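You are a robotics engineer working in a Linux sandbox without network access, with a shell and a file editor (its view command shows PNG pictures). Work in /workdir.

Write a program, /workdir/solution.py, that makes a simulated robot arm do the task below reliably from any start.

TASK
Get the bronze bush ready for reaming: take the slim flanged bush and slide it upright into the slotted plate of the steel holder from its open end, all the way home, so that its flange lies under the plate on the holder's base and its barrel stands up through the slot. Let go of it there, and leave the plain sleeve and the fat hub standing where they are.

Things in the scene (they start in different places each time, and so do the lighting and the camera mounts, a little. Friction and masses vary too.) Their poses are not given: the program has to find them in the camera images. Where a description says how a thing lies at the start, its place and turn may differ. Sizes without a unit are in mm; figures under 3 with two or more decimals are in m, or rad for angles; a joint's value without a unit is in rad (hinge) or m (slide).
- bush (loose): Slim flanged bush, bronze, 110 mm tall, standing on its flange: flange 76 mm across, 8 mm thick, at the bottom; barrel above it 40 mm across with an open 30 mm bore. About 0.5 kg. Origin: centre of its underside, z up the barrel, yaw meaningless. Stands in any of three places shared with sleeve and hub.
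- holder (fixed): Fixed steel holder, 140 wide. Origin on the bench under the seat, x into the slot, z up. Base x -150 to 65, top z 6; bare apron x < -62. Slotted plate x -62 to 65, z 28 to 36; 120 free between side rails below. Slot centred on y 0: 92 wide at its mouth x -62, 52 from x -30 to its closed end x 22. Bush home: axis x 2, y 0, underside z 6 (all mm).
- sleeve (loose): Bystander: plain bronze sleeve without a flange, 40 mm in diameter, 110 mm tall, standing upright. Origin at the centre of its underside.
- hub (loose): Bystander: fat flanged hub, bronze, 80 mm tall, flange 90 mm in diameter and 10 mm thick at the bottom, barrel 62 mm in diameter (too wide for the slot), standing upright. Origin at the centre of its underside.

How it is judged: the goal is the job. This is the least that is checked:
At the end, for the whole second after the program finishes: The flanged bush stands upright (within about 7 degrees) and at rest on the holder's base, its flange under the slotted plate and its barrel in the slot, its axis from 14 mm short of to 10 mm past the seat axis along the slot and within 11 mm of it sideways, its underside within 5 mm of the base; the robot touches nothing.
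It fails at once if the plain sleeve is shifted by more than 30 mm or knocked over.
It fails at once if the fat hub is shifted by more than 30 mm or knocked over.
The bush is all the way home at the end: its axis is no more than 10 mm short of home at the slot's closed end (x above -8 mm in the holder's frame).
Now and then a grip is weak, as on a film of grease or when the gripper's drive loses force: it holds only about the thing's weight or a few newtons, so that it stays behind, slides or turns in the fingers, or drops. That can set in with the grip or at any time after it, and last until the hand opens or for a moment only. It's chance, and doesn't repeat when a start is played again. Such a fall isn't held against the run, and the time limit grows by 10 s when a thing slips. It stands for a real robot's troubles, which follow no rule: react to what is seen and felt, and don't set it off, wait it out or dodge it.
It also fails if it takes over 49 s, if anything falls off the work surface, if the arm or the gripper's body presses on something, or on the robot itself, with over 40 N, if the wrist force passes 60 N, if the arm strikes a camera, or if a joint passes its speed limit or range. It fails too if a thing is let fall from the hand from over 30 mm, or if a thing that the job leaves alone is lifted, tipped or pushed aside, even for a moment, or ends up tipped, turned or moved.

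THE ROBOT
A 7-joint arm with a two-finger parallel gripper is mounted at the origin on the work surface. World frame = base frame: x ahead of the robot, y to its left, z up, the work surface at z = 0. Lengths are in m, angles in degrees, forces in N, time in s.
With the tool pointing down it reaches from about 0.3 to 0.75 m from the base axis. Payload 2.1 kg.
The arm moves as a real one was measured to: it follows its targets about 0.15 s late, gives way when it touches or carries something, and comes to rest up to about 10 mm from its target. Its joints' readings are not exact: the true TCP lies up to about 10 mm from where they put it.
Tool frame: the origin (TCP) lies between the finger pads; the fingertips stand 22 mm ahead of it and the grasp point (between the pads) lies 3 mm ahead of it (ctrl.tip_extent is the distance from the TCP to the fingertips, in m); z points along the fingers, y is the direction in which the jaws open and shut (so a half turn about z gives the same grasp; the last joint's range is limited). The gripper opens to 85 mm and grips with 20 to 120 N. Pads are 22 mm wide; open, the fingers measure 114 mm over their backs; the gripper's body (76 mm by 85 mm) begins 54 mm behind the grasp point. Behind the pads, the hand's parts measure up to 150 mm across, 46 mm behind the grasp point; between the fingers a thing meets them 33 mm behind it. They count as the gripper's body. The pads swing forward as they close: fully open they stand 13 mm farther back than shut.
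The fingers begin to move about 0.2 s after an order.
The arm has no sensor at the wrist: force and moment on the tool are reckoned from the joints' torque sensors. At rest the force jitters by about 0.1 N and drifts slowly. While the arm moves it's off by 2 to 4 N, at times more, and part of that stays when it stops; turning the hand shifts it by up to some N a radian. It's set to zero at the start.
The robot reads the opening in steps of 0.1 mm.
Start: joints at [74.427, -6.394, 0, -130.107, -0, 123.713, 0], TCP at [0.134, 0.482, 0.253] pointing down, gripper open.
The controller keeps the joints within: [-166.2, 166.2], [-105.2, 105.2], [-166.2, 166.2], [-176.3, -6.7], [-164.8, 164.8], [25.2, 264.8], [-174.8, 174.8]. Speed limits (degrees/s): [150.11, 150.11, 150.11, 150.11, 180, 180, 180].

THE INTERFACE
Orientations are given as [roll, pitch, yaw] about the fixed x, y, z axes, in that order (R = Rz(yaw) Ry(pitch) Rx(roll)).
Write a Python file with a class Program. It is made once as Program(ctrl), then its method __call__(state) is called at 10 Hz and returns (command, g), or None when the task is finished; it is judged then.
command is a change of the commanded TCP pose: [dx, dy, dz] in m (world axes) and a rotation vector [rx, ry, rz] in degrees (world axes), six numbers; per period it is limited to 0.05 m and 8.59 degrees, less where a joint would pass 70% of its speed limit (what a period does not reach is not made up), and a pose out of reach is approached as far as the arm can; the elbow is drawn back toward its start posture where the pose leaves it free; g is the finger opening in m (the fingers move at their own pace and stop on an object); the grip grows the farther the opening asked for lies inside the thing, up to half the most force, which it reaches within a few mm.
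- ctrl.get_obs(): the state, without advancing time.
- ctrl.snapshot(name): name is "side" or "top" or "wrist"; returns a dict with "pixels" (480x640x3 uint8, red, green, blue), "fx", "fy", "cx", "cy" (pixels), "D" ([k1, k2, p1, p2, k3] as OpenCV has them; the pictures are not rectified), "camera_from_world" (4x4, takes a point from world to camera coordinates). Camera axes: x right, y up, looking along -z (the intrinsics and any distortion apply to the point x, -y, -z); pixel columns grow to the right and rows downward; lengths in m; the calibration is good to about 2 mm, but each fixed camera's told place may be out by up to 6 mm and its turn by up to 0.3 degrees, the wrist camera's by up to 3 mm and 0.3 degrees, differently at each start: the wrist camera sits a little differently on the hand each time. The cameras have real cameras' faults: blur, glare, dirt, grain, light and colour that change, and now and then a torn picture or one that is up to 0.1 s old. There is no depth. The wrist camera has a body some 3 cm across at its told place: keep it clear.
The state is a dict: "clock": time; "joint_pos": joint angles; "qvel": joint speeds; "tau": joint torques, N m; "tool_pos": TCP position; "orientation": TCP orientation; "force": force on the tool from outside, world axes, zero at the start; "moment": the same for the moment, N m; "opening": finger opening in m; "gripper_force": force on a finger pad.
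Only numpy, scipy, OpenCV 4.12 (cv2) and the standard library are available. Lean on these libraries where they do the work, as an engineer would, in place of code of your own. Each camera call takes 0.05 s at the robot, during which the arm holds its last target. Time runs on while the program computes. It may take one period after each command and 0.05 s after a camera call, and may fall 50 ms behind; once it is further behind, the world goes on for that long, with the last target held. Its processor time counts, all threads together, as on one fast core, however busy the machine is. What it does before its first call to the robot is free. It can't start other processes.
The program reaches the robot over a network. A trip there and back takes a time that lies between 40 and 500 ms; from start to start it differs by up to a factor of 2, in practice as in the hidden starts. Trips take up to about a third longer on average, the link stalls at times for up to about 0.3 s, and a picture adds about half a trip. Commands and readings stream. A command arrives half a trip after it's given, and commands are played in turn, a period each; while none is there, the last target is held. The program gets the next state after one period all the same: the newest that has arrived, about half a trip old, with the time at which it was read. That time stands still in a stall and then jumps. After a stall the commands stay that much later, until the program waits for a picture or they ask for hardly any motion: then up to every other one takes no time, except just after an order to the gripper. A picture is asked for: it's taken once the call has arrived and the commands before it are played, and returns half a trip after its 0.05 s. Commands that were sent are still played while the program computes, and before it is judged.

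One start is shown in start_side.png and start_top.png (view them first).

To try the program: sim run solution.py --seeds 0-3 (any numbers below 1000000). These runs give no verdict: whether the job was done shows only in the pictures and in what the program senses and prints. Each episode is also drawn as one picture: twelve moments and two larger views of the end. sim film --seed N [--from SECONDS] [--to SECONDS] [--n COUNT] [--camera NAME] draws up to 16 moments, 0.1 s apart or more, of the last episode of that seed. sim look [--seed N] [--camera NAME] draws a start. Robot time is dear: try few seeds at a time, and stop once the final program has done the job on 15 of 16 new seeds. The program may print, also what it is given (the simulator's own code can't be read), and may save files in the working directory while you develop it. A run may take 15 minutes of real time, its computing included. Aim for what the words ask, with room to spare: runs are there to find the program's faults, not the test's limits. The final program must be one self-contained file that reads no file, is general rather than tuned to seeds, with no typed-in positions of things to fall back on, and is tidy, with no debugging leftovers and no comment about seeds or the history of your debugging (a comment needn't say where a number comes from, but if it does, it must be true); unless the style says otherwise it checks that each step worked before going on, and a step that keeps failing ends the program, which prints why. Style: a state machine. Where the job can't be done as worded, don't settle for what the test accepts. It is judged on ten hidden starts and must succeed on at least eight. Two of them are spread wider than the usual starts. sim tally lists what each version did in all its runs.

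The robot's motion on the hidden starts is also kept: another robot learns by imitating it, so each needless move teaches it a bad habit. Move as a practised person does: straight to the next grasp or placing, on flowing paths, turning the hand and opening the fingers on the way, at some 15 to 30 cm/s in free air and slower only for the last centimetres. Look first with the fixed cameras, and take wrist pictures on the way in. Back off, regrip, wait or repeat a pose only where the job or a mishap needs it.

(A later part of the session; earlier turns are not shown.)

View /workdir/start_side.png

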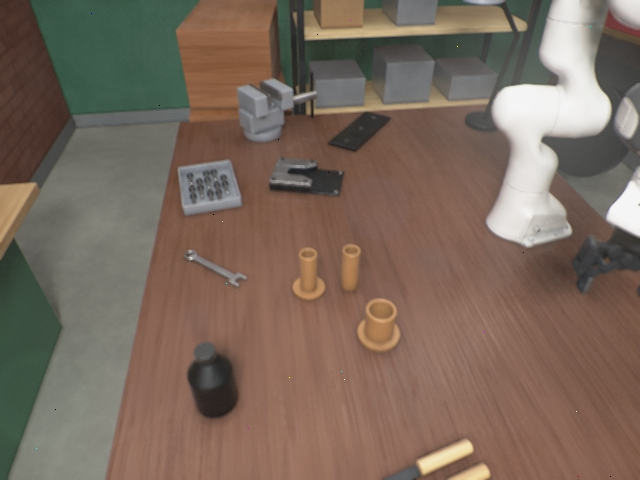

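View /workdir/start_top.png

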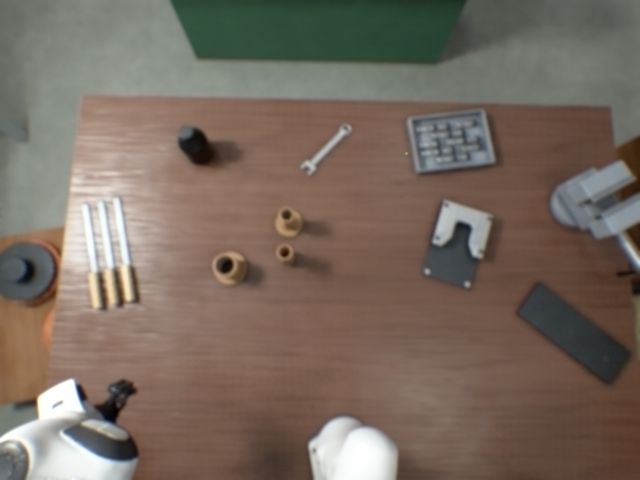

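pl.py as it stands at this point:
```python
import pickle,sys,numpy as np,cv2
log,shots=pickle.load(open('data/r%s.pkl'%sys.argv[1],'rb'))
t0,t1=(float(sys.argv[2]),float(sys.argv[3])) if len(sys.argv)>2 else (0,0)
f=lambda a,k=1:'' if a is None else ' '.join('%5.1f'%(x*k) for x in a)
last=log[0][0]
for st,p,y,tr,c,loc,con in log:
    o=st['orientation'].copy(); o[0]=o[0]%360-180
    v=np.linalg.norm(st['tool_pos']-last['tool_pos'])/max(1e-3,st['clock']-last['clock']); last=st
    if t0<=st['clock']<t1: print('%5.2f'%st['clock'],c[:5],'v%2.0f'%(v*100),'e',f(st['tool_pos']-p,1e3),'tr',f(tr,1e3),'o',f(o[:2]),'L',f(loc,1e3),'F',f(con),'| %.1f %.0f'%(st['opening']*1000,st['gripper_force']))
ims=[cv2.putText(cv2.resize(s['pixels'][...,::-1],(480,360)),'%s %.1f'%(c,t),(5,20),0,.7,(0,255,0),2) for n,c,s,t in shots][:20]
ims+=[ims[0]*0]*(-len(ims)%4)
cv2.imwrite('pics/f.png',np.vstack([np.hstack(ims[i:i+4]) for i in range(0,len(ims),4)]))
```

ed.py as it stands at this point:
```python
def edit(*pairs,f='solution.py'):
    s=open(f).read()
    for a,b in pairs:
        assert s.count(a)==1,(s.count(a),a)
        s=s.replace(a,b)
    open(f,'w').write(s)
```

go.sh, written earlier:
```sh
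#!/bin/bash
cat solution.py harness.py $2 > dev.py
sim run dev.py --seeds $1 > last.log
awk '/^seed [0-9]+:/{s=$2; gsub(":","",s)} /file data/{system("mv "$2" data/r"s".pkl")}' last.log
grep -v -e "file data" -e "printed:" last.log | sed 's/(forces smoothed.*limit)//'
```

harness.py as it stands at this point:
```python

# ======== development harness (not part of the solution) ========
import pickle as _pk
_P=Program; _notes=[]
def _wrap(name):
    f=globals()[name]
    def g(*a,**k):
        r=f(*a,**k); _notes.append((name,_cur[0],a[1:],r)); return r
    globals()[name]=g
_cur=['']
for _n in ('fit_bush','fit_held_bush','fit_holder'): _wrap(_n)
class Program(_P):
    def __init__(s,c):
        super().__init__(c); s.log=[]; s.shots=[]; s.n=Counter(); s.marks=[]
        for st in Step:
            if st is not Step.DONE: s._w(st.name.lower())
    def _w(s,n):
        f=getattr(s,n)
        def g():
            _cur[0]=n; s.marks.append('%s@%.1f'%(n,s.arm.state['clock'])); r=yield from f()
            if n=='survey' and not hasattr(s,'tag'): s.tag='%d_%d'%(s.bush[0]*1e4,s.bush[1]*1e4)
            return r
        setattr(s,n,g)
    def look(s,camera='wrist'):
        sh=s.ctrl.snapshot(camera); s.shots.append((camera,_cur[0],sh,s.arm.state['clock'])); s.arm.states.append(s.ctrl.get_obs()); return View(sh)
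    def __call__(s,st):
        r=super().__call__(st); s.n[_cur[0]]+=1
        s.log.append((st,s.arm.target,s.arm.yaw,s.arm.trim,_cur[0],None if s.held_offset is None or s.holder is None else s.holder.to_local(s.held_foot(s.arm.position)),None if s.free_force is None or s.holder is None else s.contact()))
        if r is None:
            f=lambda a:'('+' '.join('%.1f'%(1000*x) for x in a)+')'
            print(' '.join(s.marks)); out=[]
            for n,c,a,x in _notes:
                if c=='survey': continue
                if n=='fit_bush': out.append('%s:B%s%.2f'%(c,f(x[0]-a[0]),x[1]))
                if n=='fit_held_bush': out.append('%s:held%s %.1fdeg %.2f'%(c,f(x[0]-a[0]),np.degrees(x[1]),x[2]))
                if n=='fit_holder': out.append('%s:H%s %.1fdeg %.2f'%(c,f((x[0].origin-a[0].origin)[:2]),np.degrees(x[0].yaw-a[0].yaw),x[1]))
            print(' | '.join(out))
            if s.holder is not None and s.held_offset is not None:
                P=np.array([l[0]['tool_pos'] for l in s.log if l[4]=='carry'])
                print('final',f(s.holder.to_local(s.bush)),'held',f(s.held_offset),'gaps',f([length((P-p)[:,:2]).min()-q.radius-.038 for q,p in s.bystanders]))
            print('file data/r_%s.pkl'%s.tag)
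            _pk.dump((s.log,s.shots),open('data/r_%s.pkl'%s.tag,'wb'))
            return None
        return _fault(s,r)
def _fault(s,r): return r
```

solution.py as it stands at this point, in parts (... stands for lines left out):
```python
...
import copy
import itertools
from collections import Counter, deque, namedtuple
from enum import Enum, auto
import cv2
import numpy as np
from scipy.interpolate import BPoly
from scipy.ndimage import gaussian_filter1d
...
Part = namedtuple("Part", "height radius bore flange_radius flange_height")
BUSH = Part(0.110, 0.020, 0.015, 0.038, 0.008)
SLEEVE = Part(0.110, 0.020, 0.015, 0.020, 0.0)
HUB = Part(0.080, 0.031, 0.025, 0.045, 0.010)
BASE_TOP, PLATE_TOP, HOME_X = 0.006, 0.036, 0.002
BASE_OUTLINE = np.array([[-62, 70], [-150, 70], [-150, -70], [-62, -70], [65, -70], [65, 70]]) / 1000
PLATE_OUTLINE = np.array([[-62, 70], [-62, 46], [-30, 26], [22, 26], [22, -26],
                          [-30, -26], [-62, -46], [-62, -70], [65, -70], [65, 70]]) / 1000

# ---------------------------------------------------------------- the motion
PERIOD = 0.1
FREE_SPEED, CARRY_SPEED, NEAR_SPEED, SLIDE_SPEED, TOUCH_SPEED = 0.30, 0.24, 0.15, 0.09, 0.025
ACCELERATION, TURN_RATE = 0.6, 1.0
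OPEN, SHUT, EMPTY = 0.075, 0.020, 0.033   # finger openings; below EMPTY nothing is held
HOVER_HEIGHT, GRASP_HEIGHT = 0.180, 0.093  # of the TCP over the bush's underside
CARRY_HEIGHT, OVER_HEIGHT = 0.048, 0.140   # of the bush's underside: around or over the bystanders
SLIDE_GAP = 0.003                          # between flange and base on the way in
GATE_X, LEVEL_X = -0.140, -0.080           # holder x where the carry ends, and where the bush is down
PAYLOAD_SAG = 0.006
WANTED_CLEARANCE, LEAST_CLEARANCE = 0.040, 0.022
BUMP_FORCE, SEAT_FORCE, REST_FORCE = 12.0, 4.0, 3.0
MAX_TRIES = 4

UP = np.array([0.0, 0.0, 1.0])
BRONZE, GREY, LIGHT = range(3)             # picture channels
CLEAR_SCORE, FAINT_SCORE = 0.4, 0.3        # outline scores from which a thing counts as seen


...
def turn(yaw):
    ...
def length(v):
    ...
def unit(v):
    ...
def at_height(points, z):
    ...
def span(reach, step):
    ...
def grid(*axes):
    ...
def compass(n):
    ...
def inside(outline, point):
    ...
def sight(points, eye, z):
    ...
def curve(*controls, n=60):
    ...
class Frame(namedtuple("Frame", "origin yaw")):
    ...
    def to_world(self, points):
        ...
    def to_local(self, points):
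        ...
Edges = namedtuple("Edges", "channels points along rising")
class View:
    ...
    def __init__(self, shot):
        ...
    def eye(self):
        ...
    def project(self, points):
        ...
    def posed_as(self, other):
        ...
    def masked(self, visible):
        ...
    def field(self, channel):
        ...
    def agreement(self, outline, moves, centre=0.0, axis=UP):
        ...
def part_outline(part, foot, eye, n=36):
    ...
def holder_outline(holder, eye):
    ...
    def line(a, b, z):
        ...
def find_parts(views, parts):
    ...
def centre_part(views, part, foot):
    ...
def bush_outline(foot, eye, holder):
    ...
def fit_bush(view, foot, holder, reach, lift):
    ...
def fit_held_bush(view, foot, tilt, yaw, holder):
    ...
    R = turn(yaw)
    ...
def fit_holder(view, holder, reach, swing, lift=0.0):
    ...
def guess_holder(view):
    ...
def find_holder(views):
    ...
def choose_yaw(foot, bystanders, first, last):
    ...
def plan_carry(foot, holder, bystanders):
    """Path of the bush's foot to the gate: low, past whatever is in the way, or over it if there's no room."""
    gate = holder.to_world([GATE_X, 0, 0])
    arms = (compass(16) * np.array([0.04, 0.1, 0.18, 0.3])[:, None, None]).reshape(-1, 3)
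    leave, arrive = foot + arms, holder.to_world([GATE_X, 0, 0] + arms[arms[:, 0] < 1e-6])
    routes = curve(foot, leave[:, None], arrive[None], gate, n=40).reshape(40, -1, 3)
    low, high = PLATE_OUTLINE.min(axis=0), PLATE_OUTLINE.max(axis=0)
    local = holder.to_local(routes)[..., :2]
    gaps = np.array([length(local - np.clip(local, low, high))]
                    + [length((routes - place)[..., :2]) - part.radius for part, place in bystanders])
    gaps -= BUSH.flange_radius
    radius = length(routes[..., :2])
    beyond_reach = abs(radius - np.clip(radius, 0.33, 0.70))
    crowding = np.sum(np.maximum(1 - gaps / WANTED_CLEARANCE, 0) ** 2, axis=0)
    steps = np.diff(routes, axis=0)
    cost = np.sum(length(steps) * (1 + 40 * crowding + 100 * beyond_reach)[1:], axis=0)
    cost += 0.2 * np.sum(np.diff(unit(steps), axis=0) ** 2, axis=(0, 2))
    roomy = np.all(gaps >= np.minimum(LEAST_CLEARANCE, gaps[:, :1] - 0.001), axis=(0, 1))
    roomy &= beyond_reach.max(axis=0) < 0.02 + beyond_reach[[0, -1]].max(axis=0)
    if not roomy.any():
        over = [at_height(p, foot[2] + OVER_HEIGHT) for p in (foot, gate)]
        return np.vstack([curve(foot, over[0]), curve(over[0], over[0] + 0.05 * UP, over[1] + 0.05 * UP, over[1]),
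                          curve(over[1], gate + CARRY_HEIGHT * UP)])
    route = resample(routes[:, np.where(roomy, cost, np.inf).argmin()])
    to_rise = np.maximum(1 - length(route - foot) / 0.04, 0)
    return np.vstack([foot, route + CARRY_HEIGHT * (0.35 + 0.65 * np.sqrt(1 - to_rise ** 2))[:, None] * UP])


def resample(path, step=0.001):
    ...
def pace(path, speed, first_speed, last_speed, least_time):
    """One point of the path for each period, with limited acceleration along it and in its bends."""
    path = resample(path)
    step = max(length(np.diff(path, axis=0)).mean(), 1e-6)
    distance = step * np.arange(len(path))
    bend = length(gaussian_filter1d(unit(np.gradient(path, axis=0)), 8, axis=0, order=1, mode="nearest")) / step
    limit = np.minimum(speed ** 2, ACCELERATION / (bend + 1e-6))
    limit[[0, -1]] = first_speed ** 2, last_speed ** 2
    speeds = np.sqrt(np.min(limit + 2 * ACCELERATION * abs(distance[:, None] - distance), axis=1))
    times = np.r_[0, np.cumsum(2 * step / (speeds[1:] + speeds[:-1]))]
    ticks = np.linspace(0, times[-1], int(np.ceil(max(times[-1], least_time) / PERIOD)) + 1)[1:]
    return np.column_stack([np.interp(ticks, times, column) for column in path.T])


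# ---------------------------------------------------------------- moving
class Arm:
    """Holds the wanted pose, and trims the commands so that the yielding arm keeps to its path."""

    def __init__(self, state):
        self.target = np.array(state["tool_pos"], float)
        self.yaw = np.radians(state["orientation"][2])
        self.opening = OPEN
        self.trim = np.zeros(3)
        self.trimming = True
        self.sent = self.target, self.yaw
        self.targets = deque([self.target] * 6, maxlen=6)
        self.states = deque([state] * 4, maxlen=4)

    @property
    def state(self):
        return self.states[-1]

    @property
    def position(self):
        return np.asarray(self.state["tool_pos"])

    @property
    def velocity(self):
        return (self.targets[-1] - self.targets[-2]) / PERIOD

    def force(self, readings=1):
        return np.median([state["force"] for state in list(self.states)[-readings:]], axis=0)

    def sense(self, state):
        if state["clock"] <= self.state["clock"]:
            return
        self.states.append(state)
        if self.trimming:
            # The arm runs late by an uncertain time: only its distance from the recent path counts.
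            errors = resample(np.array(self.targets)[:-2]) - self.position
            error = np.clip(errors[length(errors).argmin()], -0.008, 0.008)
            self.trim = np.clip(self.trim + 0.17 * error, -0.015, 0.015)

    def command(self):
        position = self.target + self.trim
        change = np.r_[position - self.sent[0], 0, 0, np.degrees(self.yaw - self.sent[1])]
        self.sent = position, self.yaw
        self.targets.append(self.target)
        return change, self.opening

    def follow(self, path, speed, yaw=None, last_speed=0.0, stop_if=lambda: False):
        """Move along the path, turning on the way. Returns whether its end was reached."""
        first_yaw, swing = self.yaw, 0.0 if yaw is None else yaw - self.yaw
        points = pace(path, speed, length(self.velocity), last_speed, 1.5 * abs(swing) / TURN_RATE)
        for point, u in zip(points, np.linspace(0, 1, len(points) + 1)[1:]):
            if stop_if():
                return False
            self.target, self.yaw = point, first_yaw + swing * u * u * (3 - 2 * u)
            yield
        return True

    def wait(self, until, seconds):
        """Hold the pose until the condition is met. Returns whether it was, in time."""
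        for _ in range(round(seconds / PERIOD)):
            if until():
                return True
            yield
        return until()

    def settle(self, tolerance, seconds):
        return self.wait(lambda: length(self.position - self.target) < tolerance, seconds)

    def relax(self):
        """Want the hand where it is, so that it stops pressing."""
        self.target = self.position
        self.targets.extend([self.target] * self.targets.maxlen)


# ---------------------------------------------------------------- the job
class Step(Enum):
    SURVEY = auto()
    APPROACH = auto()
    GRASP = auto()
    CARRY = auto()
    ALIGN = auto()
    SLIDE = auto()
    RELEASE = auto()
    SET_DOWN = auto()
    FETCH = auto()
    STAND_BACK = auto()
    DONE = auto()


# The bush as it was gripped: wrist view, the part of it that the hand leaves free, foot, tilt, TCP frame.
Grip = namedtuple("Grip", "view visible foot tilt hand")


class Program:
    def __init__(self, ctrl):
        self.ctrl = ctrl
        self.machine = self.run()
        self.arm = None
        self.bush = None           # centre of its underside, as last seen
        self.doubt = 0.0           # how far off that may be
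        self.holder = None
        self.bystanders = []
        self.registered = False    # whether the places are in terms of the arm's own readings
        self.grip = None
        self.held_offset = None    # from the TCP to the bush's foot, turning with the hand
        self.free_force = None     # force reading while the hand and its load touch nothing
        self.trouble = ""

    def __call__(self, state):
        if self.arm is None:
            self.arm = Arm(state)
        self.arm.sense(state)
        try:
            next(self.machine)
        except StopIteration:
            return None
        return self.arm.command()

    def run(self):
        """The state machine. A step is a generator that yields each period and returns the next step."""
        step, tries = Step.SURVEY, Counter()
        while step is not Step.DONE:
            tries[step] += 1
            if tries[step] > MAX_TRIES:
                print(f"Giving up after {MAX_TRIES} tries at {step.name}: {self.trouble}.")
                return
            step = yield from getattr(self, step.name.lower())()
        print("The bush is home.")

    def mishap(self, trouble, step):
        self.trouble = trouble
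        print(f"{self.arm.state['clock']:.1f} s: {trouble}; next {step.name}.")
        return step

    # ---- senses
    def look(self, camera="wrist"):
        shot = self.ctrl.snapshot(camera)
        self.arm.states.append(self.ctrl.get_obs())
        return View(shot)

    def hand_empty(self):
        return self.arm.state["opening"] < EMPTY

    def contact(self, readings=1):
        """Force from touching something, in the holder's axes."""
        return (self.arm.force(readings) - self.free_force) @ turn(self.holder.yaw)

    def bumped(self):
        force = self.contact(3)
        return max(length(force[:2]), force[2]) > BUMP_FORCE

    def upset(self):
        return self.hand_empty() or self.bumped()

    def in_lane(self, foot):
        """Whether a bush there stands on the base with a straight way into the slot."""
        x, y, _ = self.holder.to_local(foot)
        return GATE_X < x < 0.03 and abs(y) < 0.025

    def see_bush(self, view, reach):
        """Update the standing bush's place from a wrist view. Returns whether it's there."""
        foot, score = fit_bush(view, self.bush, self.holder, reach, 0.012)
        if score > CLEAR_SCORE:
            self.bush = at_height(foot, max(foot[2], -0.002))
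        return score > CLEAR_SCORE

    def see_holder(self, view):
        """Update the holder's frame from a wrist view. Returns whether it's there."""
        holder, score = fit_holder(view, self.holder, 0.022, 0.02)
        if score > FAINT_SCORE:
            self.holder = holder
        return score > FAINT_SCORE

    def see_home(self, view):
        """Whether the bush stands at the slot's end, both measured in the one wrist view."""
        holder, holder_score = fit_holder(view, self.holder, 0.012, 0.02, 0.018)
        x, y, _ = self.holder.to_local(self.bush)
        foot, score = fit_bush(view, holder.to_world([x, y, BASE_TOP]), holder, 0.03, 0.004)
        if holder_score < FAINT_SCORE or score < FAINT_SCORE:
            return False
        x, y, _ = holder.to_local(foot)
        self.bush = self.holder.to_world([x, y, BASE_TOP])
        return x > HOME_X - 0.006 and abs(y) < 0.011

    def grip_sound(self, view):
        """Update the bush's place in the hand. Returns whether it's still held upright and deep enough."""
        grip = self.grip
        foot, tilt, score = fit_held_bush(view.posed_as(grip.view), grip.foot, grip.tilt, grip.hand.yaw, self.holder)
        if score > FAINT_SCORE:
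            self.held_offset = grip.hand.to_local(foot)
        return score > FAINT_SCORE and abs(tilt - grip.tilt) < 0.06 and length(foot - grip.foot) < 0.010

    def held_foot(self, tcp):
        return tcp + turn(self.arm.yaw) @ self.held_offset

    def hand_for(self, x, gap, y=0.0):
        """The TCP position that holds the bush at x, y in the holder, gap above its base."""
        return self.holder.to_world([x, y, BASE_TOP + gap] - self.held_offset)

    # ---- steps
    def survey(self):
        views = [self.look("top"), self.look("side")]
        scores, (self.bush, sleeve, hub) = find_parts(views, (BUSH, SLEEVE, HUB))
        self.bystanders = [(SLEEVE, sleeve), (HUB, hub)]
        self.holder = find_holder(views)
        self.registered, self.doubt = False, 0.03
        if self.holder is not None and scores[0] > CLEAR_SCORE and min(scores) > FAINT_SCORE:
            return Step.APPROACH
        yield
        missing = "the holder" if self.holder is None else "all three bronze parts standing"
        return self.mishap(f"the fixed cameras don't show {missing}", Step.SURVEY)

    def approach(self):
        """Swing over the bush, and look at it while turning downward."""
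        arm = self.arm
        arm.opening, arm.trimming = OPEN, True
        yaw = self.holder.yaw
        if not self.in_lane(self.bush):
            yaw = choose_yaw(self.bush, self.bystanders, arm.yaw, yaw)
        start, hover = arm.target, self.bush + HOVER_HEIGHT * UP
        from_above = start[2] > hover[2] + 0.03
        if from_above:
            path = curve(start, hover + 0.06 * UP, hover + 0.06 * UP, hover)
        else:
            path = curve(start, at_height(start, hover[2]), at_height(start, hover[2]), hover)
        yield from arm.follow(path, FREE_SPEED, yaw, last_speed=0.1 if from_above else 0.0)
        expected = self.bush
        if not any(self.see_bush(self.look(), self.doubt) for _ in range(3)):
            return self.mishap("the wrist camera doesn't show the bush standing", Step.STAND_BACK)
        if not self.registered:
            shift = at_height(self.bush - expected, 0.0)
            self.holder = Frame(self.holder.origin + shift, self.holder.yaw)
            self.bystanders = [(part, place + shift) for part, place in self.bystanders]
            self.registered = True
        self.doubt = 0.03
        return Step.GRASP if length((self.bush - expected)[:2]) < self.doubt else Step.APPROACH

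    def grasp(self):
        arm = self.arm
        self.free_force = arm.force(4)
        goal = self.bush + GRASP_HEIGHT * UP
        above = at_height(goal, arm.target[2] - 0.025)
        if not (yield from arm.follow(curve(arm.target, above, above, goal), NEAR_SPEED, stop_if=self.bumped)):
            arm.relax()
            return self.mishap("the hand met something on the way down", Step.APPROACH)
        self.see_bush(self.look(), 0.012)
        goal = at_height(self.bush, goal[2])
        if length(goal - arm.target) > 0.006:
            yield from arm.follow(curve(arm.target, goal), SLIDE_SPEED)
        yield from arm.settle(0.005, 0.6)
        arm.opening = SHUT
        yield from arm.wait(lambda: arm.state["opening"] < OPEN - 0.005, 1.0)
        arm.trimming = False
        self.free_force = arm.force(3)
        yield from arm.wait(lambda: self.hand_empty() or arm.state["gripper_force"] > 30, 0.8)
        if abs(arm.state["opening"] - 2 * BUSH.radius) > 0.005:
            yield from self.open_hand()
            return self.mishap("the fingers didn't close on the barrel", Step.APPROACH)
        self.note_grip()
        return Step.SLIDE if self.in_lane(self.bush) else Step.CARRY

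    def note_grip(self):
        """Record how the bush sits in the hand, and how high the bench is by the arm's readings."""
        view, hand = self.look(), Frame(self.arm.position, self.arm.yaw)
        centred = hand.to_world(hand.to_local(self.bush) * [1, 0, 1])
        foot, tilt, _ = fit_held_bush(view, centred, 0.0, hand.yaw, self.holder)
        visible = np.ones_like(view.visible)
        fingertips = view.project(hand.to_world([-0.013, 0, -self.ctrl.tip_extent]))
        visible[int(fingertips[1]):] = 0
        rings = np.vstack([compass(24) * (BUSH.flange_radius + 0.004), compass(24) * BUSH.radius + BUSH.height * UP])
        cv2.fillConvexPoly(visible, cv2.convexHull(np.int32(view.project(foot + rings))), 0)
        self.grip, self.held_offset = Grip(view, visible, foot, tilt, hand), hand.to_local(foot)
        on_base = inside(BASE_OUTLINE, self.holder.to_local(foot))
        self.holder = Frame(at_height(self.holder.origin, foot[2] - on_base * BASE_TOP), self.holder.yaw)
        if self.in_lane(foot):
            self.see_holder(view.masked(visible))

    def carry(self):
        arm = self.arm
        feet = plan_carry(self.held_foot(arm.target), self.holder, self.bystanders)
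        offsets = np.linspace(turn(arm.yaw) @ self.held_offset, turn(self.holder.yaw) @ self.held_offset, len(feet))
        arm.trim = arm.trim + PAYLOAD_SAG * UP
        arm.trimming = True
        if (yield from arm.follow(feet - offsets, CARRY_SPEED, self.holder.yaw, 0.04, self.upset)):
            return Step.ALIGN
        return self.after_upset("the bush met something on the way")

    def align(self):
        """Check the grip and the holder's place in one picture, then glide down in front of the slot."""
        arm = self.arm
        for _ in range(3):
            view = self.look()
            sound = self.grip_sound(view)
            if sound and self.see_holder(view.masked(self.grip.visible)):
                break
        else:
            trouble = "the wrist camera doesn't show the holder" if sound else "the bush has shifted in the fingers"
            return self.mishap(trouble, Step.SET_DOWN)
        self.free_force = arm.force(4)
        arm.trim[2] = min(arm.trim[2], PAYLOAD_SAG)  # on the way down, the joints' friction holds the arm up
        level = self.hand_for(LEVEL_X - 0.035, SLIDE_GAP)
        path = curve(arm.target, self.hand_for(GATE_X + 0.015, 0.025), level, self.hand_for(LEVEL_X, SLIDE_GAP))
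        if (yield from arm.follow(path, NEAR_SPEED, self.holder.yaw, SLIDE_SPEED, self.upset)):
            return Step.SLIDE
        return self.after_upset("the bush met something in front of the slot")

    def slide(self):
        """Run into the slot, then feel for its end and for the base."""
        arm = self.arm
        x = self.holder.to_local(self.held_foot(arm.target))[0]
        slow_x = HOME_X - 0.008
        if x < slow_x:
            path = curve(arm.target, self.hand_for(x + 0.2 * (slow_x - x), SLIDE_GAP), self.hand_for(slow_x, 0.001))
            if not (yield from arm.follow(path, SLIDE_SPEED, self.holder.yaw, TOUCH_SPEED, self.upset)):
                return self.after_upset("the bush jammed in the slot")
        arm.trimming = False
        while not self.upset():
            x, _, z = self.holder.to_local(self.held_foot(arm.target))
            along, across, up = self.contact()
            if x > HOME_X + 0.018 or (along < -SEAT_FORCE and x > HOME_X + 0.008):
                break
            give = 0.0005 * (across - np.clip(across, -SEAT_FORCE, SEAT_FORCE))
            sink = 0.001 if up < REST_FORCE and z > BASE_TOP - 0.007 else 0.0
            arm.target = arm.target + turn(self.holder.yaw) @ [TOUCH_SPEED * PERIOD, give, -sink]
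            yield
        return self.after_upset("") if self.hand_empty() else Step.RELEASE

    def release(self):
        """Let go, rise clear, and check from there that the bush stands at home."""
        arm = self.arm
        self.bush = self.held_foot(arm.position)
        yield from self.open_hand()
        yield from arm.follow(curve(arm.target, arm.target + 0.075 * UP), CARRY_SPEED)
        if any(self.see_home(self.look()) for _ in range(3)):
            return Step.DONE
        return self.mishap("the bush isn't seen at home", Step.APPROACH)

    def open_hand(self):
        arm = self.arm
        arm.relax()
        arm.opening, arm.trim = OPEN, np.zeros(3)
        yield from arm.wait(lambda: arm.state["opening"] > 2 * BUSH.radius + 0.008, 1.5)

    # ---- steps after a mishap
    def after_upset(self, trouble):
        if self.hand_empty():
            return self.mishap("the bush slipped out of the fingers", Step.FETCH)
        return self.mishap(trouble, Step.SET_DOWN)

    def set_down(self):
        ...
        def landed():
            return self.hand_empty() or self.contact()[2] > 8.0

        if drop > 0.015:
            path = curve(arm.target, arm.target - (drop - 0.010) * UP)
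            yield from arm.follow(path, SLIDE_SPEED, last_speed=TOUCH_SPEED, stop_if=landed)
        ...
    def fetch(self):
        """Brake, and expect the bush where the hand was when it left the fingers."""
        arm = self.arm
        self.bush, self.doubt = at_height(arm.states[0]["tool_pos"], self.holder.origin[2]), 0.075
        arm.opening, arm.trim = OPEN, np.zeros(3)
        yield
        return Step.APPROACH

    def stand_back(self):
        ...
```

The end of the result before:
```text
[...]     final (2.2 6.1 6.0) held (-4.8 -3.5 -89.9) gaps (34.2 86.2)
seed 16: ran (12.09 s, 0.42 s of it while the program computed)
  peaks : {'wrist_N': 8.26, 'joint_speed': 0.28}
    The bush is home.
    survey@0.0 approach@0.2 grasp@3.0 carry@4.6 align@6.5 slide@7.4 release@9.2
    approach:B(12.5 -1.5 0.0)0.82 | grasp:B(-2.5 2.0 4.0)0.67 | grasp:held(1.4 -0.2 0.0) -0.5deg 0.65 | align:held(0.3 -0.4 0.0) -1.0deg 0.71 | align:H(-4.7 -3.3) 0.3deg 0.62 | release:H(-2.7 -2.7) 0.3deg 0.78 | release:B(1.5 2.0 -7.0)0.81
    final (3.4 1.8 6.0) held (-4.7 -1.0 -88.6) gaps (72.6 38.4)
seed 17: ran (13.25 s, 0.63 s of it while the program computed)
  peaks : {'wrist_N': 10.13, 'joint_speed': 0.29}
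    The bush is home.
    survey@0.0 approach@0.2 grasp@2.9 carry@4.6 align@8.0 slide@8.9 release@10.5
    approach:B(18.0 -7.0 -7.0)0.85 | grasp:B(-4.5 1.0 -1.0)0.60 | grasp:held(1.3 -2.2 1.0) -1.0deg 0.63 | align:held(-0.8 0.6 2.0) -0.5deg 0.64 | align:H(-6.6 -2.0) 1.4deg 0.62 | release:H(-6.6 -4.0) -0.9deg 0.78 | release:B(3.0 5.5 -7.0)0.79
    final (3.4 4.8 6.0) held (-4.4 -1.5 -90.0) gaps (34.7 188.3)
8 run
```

```bash
cd /workdir; python3 pl.py 11 4.8 8; sim film --seed 11 --from 5 --to 9.5 --n 12
```

```text
 4.83 grasp v 1 e   1.2   1.4   0.2 tr   4.2   3.9   2.3 o  -1.4  -0.2 L  F  -0.1   1.2  -0.4 | 70.4 0
 4.94 grasp v 0 e   1.5   1.4   0.3 tr   3.9   3.6   2.4 o  -1.4  -0.2 L  F   0.0   0.0   0.0 | 54.9 0
 5.03 grasp v 0 e   1.6   1.0   0.3 tr   3.9   3.6   2.4 o  -1.4  -0.2 L  F  -1.8   4.9   0.2 | 40.8 6
 5.14 carry v 1 e   2.2   1.7  -1.7 tr   3.9   3.6   8.4 o  -1.2  -0.2 L -366.5 340.3  -0.0 F  -0.1  -1.0   1.8 | 38.9 61
 5.47 fetch v 1 e   3.9   2.1  -1.1 tr   0.0   0.0   0.0 o  -0.9  -0.3 L -366.6 340.8   0.2 F  -0.9  -2.1  -0.5 | 20.0 0
 5.56 appro v 1 e   3.7   2.7  -3.8 tr  -0.6  -0.5  -0.3 o  -0.8  -0.3 L -367.1 341.2   0.2 F  -0.7  -2.2  -0.9 | 20.0 0
 5.65 appro v 1 e   4.4   3.0 -10.9 tr  -1.4  -1.0  -0.3 o  -0.7  -0.3 L -366.8 341.8   1.4 F  -0.0  -0.8   1.0 | 20.0 0
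 5.76 appro v 3 e   3.0   1.0 -26.0 tr  -1.9  -1.1  -0.4 o  -0.9  -0.2 L -366.9 339.3   0.1 F   1.7  -1.0   0.2 | 24.7 0
 5.87 appro v 2 e   1.8  -0.6 -46.1 tr  -2.2  -1.0  -0.4 o  -1.0  -0.1 L -367.0 337.3  -0.7 F   1.7  -2.0  -0.9 | 40.7 0
 5.97 appro v 5 e   3.8   0.6 -60.5 tr  -2.9  -1.1  -0.4 o  -0.4  -0.3 L -365.9 339.4   4.2 F   0.5  -1.2  -0.9 | 55.6 0
 6.07 appro v12 e   5.2   2.4 -62.4 tr  -3.8  -1.6  -0.4 o   0.2  -0.4 L -365.7 341.9  16.2 F   0.2  -0.9  -2.2 | 70.0 0
 6.16 appro v19 e   5.0   3.9 -53.2 tr  -4.7  -2.3  -0.4 o   0.6  -0.3 L -366.4 343.4  33.6 F   0.4  -1.6  -1.1 | 75.0 0
 6.27 appro v22 e   3.1   4.3 -31.1 tr  -5.5  -3.2  -0.3 o   1.0  -0.2 L -367.7 343.8  57.9 F  -1.3  -1.9   1.0 | 75.0 0
 6.36 appro v19 e   3.6   1.2 -11.3 tr  -5.9  -4.0  -0.4 o   1.2  -0.1 L -370.7 339.1  87.4 F  -0.4  -1.3  -0.6 | 75.0 0
 6.59 appro v 6 e   7.4  -8.5   3.1 tr  -5.6  -4.3  -0.7 o   1.1   0.1 L -371.1 337.9  88.7 F  -0.8  -0.3  -0.2 | 75.0 0
 6.69 appro v 2 e  17.5 -19.3   2.0 tr  -5.0  -4.5  -0.8 o   0.9   0.2 L -372.3 337.0  87.5 F  -0.5  -1.2  -0.8 | 75.0 0
 6.78 appro v 5 e  24.2 -27.2  -0.1 tr  -4.2  -4.5  -0.7 o   0.6   0.3 L -375.9 336.4  85.3 F   0.1  -1.2  -0.4 | 75.0 0
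 6.88 appro v 9 e  23.9 -27.2  -3.1 tr  -3.5  -4.3  -0.1 o   0.3   0.5 L -384.2 337.8  82.3 F   1.2  -1.8   0.8 | 75.0 0
 6.99 appro v13 e  16.5 -18.3  -6.1 tr  -3.3  -4.0   0.9 o  -0.2   0.6 L -397.9 341.8  79.4 F   0.6  -1.8  -0.4 | 75.0 0
 7.08 grasp v14 e   8.0  -8.6  -1.3 tr  -3.2  -3.9   2.1 o  -0.3   0.7 L -420.2 348.5  80.2 F  -2.0  -0.2  -0.4 | 75.0 0
 7.31 grasp v 5 e  -0.6  -0.6  13.3 tr  -2.9  -4.2   2.7 o  -0.1   0.5 L -421.1 348.4  81.8 F  -0.3   0.1   0.5 | 75.0 0
 7.42 grasp v 1 e  -1.7  -1.2  28.3 tr  -2.8  -4.1   3.3 o  -0.1   0.4 L -421.5 347.7  82.1 F   0.3   0.2   1.0 | 75.0 0
 7.51 grasp v 4 e  -4.0  -2.4  40.9 tr  -2.4  -3.7   3.2 o  -0.3   0.6 L -422.7 345.5  80.0 F   1.1   0.2   0.1 | 75.0 0
 7.62 grasp v 7 e  -7.8  -4.6  49.2 tr  -1.2  -3.0   3.3 o  -0.7   0.8 L -424.8 341.6  73.6 F   0.6  -0.1   1.5 | 75.0 0
 7.72 grasp v12 e  -9.5  -5.6  51.4 tr   0.2  -2.1   3.3 o  -0.8   0.8 L -425.7 339.8  61.9 F  -1.4   0.4   1.4 | 75.0 0
 7.82 grasp v16 e  -9.7  -5.9  44.5 tr   1.5  -1.1   3.3 o  -0.9   0.8 L -425.7 339.4  46.3 F  -0.1   0.2  -0.4 | 75.0 0
 7.91 grasp v16 e  -8.7  -5.6  32.4 tr   2.9  -0.1   3.4 o  -1.0   0.8 L -425.0 340.3  31.4 F  -0.4  -1.0   1.5 | 75.0 0
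picture: /workdir/pics/part_0_11.png
```

View /workdir/pics/part_0_11.png

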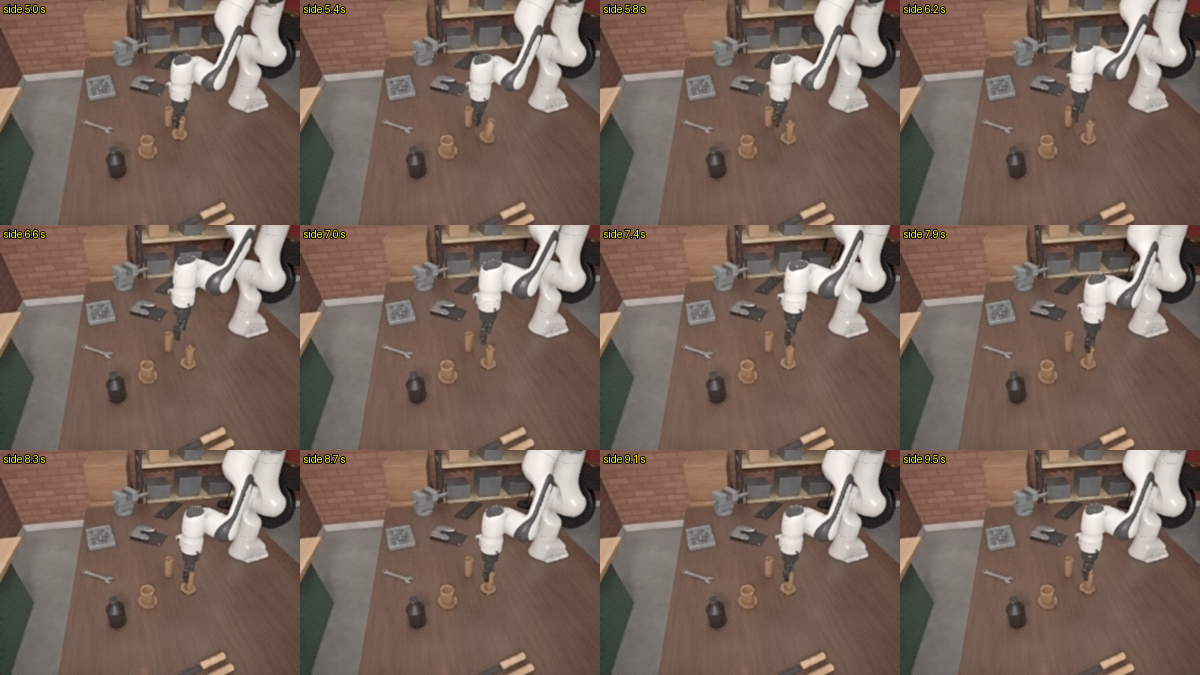

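```bash
cd /workdir; python3 - <<'E'
from ed import edit
edit(
("0.075, 0.020, 0.033","0.075, 0.030, 0.035"),
("MAX_TRIES = 4","MAX_TRIES = 6"),
("GATE_X, LEVEL_X = -0.140, -0.080           # holder x where the carry ends, and where the bush is down\n",
 "GATE_X, LEVEL_X = -0.140, -0.080           # holder x where the carry ends, and where the bush is down\nAPRON_X = -0.112                           # holder x where the whole flange lies on the bare apron\n"),
("[self.target] * 6, maxlen=6","[self.target] * 8, maxlen=8"),
('''    gaps = np.array([length(local - np.clip(local, low, high))]
                    + [length((routes - place)[..., :2]) - part.radius for part, place in bystanders])
''','''    to_plate = length(local - np.clip(local, low, high)) + 0.02  # lower than the flange, so it needs less room
    gaps = np.array([to_plate] + [length((routes - place)[..., :2]) - part.radius for part, place in bystanders])
'''),
("max(length(force[:2]), force[2]) > BUMP_FORCE","max(length(force[:2]), force[2], -force[2] / 2) > BUMP_FORCE  # downward, allow for the load"),
('''    def see_bush(self''','''    def is_bystander(self, foot):
        return any(length((foot - place)[:2]) < 0.04 for _, place in self.bystanders)

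    def see_bush(self'''),
('''        if score > CLEAR_SCORE:
            self.bush = at_height(foot, max(foot[2], -0.002))
        return score > CLEAR_SCORE
''','''        if score < CLEAR_SCORE or self.is_bystander(foot):
            return False
        self.bush = at_height(foot, max(foot[2], -0.002))
        return True
'''),
('''        scores, (self.bush, sleeve, hub) = find_parts(views, (BUSH, SLEEVE, HUB))
        self.bystanders = [(SLEEVE, sleeve), (HUB, hub)]
        self.holder = find_holder(views)
        self.registered, self.doubt = False, 0.03
        if self.holder is not None and scores[0] > CLEAR_SCORE and min(scores) > FAINT_SCORE:
            return Step.APPROACH
        yield
        missing = "the holder" if self.holder is None else "all three bronze parts standing"
''','''        scores, (bush, sleeve, hub) = find_parts(views, (BUSH, SLEEVE, HUB))
        holder = find_holder(views)
        if holder is None:
            missing = "the holder"
        elif scores[0] < CLEAR_SCORE or (self.registered and self.is_bystander(bush)):
            missing = "the bush standing"
        elif min(scores) < FAINT_SCORE:
            missing = "the sleeve and the hub"
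        else:
            self.bush, self.holder, self.bystanders = bush, holder, [(SLEEVE, sleeve), (HUB, hub)]
            self.registered, self.doubt = False, 0.03
            return Step.APPROACH
        yield
'''),
('''        start, hover = arm.target, self.bush + HOVER_HEIGHT * UP
        from_above = start[2] > hover[2] + 0.03
        if from_above:
            path = curve(start, hover + 0.06 * UP, hover + 0.06 * UP, hover)
        else:
            path = curve(start, at_height(start, hover[2]), at_height(start, hover[2]), hover)
        yield from arm.follow(path, FREE_SPEED, yaw, last_speed=0.1 if from_above else 0.0)
''','''        hover = self.bush + HOVER_HEIGHT * UP
        if arm.target[2] < hover[2] - 0.045:  # the fingers rise clear of the parts before they turn
            clear = at_height(arm.target, hover[2] - 0.035)
            yield from arm.follow(curve(arm.target, clear), FREE_SPEED, last_speed=NEAR_SPEED)
        from_above = arm.target[2] > hover[2] + 0.03
        bend = hover + 0.06 * UP if from_above else at_height(arm.target, hover[2])
        yield from arm.follow(curve(arm.target, bend, bend, hover), FREE_SPEED, yaw, 0.1 if from_above else 0.0)
'''),
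("at_height(goal, arm.target[2] - 0.025)","at_height(goal, 0.7 * arm.target[2] + 0.3 * goal[2])"),
('''        if length(goal - arm.target) > 0.006:
            yield from arm.follow(curve(arm.target, goal), SLIDE_SPEED)
        yield from arm.settle(0.005, 0.6)
        arm.opening = SHUT
''','''        if length(goal - arm.target) > 0.007:
            yield from arm.follow(curve(arm.target, goal), SLIDE_SPEED)
        yield from arm.settle(0.008, 0.6)
        arm.target, arm.opening = goal, SHUT  # the last millimetres are made up while the fingers close
'''),
('''        if abs(arm.state["opening"] - 2 * BUSH.radius) > 0.005:
            yield from self.open_hand()
            return self.mishap("the fingers didn't close on the barrel", Step.APPROACH)
''','''        if abs(arm.state["opening"] - 2 * BUSH.radius) > 0.005:
            return self.mishap("the fingers didn't close on the barrel", Step.FETCH)
'''),
('''        self.note_grip()
''','''        view = self.look()
        if self.hand_empty():
            return self.after_slip()
        self.note_grip(view)
'''),
("def note_grip(self):","def note_grip(self, view):"),
("view, hand = self.look(), Frame(","hand = Frame("),
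('''        else:
            trouble = "the wrist camera doesn't show the holder" if sound else "the bush has shifted in the fingers"
            return self.mishap(trouble, Step.SET_DOWN)
''','''        else:
            if not sound:
                apron = at_height(self.hand_for(APRON_X, 0.0), arm.target[2])
                yield from arm.follow(curve(arm.target, apron), SLIDE_SPEED, stop_if=self.upset)
                return self.after_upset("the bush has shifted in the fingers")
            print("The wrist camera doesn't show the holder: going by the fixed cameras and by touch.")
'''),
('''            view = self.look()
            sound =''','''            view = self.look()
            if self.hand_empty():
                return self.after_slip()
            sound ='''),
('''        level = self.hand_for(LEVEL_X - 0.035, SLIDE_GAP)
        path = curve(arm.target, self.hand_for(GATE_X + 0.015, 0.025), level, self.hand_for(LEVEL_X, SLIDE_GAP))
''','''        path = curve(arm.target, self.hand_for(GATE_X + 0.015, 0.025),
                     self.hand_for(APRON_X, SLIDE_GAP), self.hand_for(LEVEL_X, SLIDE_GAP))
'''),
('self.after_upset("") if','self.after_slip() if'),
('''    def after_upset(self, trouble):
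        if self.hand_empty():
            return self.mishap("the bush slipped out of the fingers", Step.FETCH)
        return self.mishap(trouble, Step.SET_DOWN)
''','''    def after_slip(self):
        return self.mishap("the bush slipped out of the fingers", Step.FETCH)

    def after_upset(self, trouble):
        return self.after_slip() if self.hand_empty() else self.mishap(trouble, Step.SET_DOWN)
'''),
('''        arm.relax()
        arm.opening, arm.trim = OPEN, np.zeros(3)
''','''        arm.opening, arm.trim[2] = OPEN, 0.0
'''),
('''        self.bush = self.held_foot(arm.position)
''','''        self.bush = self.held_foot(arm.position)
        arm.relax()
'''),
('''0.05
        yield from self.open_hand()''','''0.05
        arm.relax()
        yield from self.open_hand()'''),
("arm.follow(path, SLIDE_SPEED, last_speed=TOUCH_SPEED, stop_if=landed)","arm.follow(path, 2 * TOUCH_SPEED, last_speed=TOUCH_SPEED, stop_if=landed)"),
('''        """Brake, and expect the bush where the hand was when it left the fingers."""
        arm = self.arm
        self.bush, self.doubt = at_height(arm.states[0]["tool_pos"], self.holder.origin[2]), 0.075
        arm.opening, arm.trim = OPEN, np.zeros(3)
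        yield
''','''        """Open the hand, and expect the bush near where the hand was when it left the fingers."""
        self.bush, self.doubt = at_height(self.arm.states[-2]["tool_pos"], self.holder.origin[2]), 0.09
        yield from self.open_hand()
'''),
("def hand_for(self, x, gap, y=0.0):","def hand_for(self, x, gap):"),
("at x, y in the holder, gap above its base","at x on the slot's centre line, gap above the base"),
("to_world([x, y, BASE_TOP + gap]","to_world([x, 0, BASE_TOP + gap]"),
)
edit(("            if s.holder is not None and s.held_offset is not None:","            if s.held_offset is not None and s.n['carry']:"),f='harness.py')
E
mk(){ cat > $1 <<E
def _fault(s,r):
    if _cur[0]=='$2' and $3<=s.n['$2']<$4: return r[0],$5
    return r
E
}
mk f1.py carry 11 14 0.045; mk f2.py carry 10 11 0.0395; mk f3.py slide 2 12 0.046; mk f4.py carry 17 20 0.045
./go.sh 18 f1.py; ./go.sh 19 f2.py; ./go.sh 20 f3.py; ./go.sh 9 f4.py
```

```text
seed 18: ran (18.62 s, 0.66 s of it while the program computed)
  peaks : {'wrist_N': 8.83, 'joint_speed': 0.29}
    7.0 s: the bush slipped out of the fingers; next FETCH.
    The bush is home.
    survey@0.0 approach@0.2 grasp@3.5 carry@5.2 fetch@7.0 approach@7.4 approach@8.5 grasp@9.3 carry@11.0 align@13.2 slide@14.0 release@15.7
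    approach:B(12.0 -9.5 0.5)0.85 | grasp:B(-2.5 2.0 3.5)0.48 | grasp:held(1.4 -0.7 0.0) -1.0deg 0.56 | approach:B(-12.8 43.7 -5.0)0.87 | approach:B(1.5 -0.5 1.0)0.86 | grasp:B(-0.5 2.0 2.0)0.49 | grasp:held(-0.1 0.6 1.0) 0.5deg 0.51 | align:held(-0.2 -1.0 -2.0) -0.9deg 0.60 | align:H(-5.3 -6.7) 0.0deg 0.37 | release:H(-5.3 -2.0) 0.3deg 0.73 | release:B(4.0 4.0 -7.0)0.67
    final (2.9 5.7 6.0) held (-3.2 -0.5 -94.0) gaps (43.0 114.5)
seed 18 drawn, picture: /workdir/pics/film_38_18.png
1 run
seed 19: ran (12.02 s, 0.6 s of it while the program computed)
  peaks : {'wrist_N': 7.02, 'joint_speed': 0.22}
    The bush is home.
    survey@0.0 approach@0.3 grasp@3.1 carry@4.7 align@6.9 slide@7.7 release@9.3
    approach:B(5.5 -8.5 0.5)0.82 | grasp:B(-2.0 2.5 2.0)0.69 | grasp:held(2.1 -0.6 -1.0) 0.0deg 0.69 | align:held(-0.1 -0.9 -2.0) 0.5deg 0.67 | align:H(-2.7 -4.7) 0.6deg 0.65 | release:H(-4.6 -2.0) -0.3deg 0.73 | release:B(3.5 1.0 -7.0)0.76
    final (1.8 5.5 6.0) held (-3.2 -2.5 -95.8) gaps (50.8 53.6)
seed 19 drawn, picture: /workdir/pics/film_39_19.png
1 run
seed 20: ran (18.19 s, 0.74 s of it while the program computed)
  peaks : {'wrist_N': 7.47, 'joint_speed': 0.31}
    9.9 s: the bush slipped out of the fingers; next FETCH.
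    The bush is home.
    survey@0.0 approach@0.2 grasp@3.1 carry@4.6 align@7.4 slide@8.4 fetch@9.9 approach@10.4 approach@11.5 grasp@12.3 slide@14.0 release@15.5
    approach:B(6.5 -3.5 3.0)0.87 | grasp:B(-1.0 4.0 -4.5)0.76 | grasp:held(0.8 -1.7 4.0) 1.0deg 0.79 | align:held(0.0 0.2 0.0) 0.5deg 0.66 | align:H(-4.7 -3.3) 1.1deg 0.66 | approach:B(-69.6 -12.9 -1.0)0.43 | approach:B(5.0 2.5 5.0)0.83 | grasp:B(1.5 3.0 1.5)0.65 | grasp:held(0.3 -0.5 0.0) -0.5deg 0.67 | grasp:H(-2.0 -4.0) -0.9deg 0.73 | release:H(-1.3 -1.3) 0.3deg 0.81 | release:B(-0.5 0.0 -7.0)0.79
    final (2.4 -2.3 6.0) held (-1.1 -0.5 -97.7) gaps (30.9 47.3)
seed 20 drawn, picture: /workdir/pics/film_40_20.png
1 run
seed 9: ran (16.63 s, 0.8 s of it while the program computed)
  peaks : {'wrist_N': 8.22, 'joint_speed': 0.18}
    6.9 s: the bush slipped out of the fingers; next FETCH.
    The bush is home.
    survey@0.0 approach@0.2 grasp@2.8 carry@4.4 align@6.6 fetch@6.9 approach@7.3 approach@8.1 grasp@8.7 carry@10.5 align@11.4 slide@12.1 release@13.8
    approach:B(4.0 -11.0 -1.0)0.87 | grasp:B(-2.5 2.5 3.5)0.80 | grasp:held(0.7 1.1 0.0) -0.5deg 0.76 | align:held(20.3 16.4 -5.0) -9.1deg 0.23 | approach:B(-12.4 36.0 4.5)0.89 | approach:B(1.0 -0.5 0.5)0.89 | grasp:B(2.5 3.0 -4.5)0.85 | grasp:held(-0.5 -0.2 2.0) 0.9deg 0.78 | align:held(0.7 0.2 0.0) 0.5deg 0.79 | align:H(-2.7 -4.6) 1.7deg 0.71 | release:H(-2.6 -4.6) -0.6deg 0.70 | release:B(-0.5 3.5 -5.5)0.82
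    final (3.4 1.6 6.0) held (0.6 -0.0 -101.2) gaps (81.4 46.0)
seed 9 drawn, picture: /workdir/pics/film_41_9.png
1 run
```

```bash
cd /workdir; python3 pl.py 19 2.9 5.3; python3 pl.py 18 4 5.3
```

```text
 2.92 grasp v 9 e -17.3  12.5  48.7 tr   1.9   7.7  -0.3 o  -0.6   0.8 L  F   0.2   0.6  -0.4 | 75.0 0
 3.23 grasp v13 e  -7.7   9.2  23.9 tr   2.4   7.3   1.1 o  -0.5   1.4 L  F  -0.7   0.7  -1.2 | 75.0 0
 3.34 grasp v 5 e  -7.7  11.9  31.7 tr   2.9   6.7   2.2 o  -0.5   1.4 L  F  -1.5   1.6  -0.2 | 75.0 0
 3.43 grasp v 5 e  -5.8  10.2  41.0 tr   3.2   5.9   2.6 o  -0.5   1.3 L  F  -1.3   0.1   1.8 | 75.0 0
 3.54 grasp v11 e  -3.2   5.1  44.6 tr   3.4   5.5   2.7 o  -0.4   1.3 L  F  -0.3   0.2   2.0 | 75.0 0
 3.63 grasp v14 e  -2.2   1.9  44.4 tr   3.7   5.4   2.7 o  -0.4   1.4 L  F   1.0   1.8   1.4 | 75.0 0
 3.73 grasp v15 e  -1.9   1.1  36.9 tr   4.0   5.2   2.8 o  -0.3   1.5 L  F  -1.2   0.3   1.9 | 75.0 0
 3.84 grasp v14 e  -1.7   1.8  24.2 tr   4.3   4.9   2.8 o  -0.4   1.6 L  F   0.3  -0.2   1.3 | 75.0 0
 3.94 grasp v12 e   0.8  -0.3  12.4 tr   4.5   4.6   2.8 o  -0.4   1.6 L  F   0.2  -0.2  -1.1 | 75.0 0
 4.17 grasp v 5 e   2.4  -1.0   1.9 tr   4.4   4.3   2.9 o  -0.4   1.5 L  F  -0.6  -0.5   1.2 | 75.0 0
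 4.26 grasp v 1 e   2.9  -0.7   1.9 tr   4.3   4.0   2.9 o  -0.4   1.4 L  F  -0.0  -0.5   1.2 | 75.0 0
 4.35 grasp v 2 e   2.3   0.9   1.8 tr   4.0   3.7   2.6 o  -0.4   1.3 L  F  -0.9  -0.6   1.0 | 70.4 0
 4.46 grasp v 2 e   1.7   2.5   1.5 tr   3.7   3.3   2.3 o  -0.2   1.3 L  F  -0.4   0.7  -0.5 | 54.9 0
 4.57 carry v 0 e   1.8   2.8   0.3 tr   3.7   3.3   8.3 o  -0.2   1.2 L -280.5 111.4  -0.0 F   0.5   0.6   3.1 | 39.0 60
 4.90 carry v 0 e   2.4   2.5  -2.9 tr   3.3   2.9   8.0 o   0.0   1.0 L -280.4 111.2   0.1 F   0.0   0.0   2.9 | 38.9 62
 5.01 carry v 0 e   2.5   2.4  -8.7 tr   2.8   2.5   7.7 o   0.0   1.0 L -280.4 111.2   0.2 F   0.2   0.2  -1.9 | 38.9 61
 5.10 carry v 0 e   2.5   2.6 -16.8 tr   2.4   2.1   7.5 o   0.1   0.9 L -280.4 111.1   0.4 F   0.5   1.2  -5.5 | 38.9 61
 5.21 carry v 1 e   2.0   4.5 -24.9 tr   1.9   1.8   7.5 o   0.1   0.8 L -280.1 111.0   1.1 F  -0.7   1.5  -6.4 | 38.9 61
 4.04 grasp v15 e  -2.0  -1.2  46.5 tr   1.7   7.0   1.2 o  -1.7  -0.6 L  F  -0.2   0.7  -0.3 | 75.0 0
 4.16 grasp v16 e  -1.1  -1.7  35.4 tr   1.9   7.3   1.2 o  -1.9  -0.6 L  F   0.2  -0.0   0.3 | 75.0 0
 4.25 grasp v15 e  -1.5  -0.4  24.1 tr   2.1   7.4   1.2 o  -1.9  -0.6 L  F  -1.5  -1.1   0.7 | 75.0 0
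 4.35 grasp v13 e   0.9  -1.2  11.2 tr   2.4   7.3   1.3 o  -1.9  -0.6 L  F  -0.9   0.8  -1.5 | 75.0 0
 4.58 grasp v 5 e   2.2  -0.4  -0.3 tr   2.4   7.0   1.8 o  -1.6  -0.6 L  F  -1.3   0.2  -1.0 | 75.0 0
 4.67 grasp v 1 e   2.6   0.1  -0.0 tr   2.4   6.6   1.8 o  -1.5  -0.6 L  F  -0.4   1.0  -1.0 | 75.0 0
 4.77 grasp v 2 e   1.4   1.6  -0.1 tr   2.2   6.4   1.8 o  -1.5  -0.5 L  F  -1.0  -0.6  -0.5 | 70.4 0
 4.87 grasp v 2 e   0.3   2.9  -0.3 tr   2.1   5.9   1.9 o  -1.4  -0.4 L  F  -0.1  -0.0   0.0 | 56.1 0
 4.97 grasp v 0 e   0.7   3.0  -0.2 tr   2.1   5.9   1.9 o  -1.3  -0.3 L  F  -0.9  -2.9  18.5 | 39.7 27
 5.08 carry v 1 e   1.3   3.4  -2.3 tr   2.1   5.9   7.9 o  -1.2  -0.3 L -327.0 495.0   0.0 F   0.3  -2.9   2.2 | 38.8 61
```

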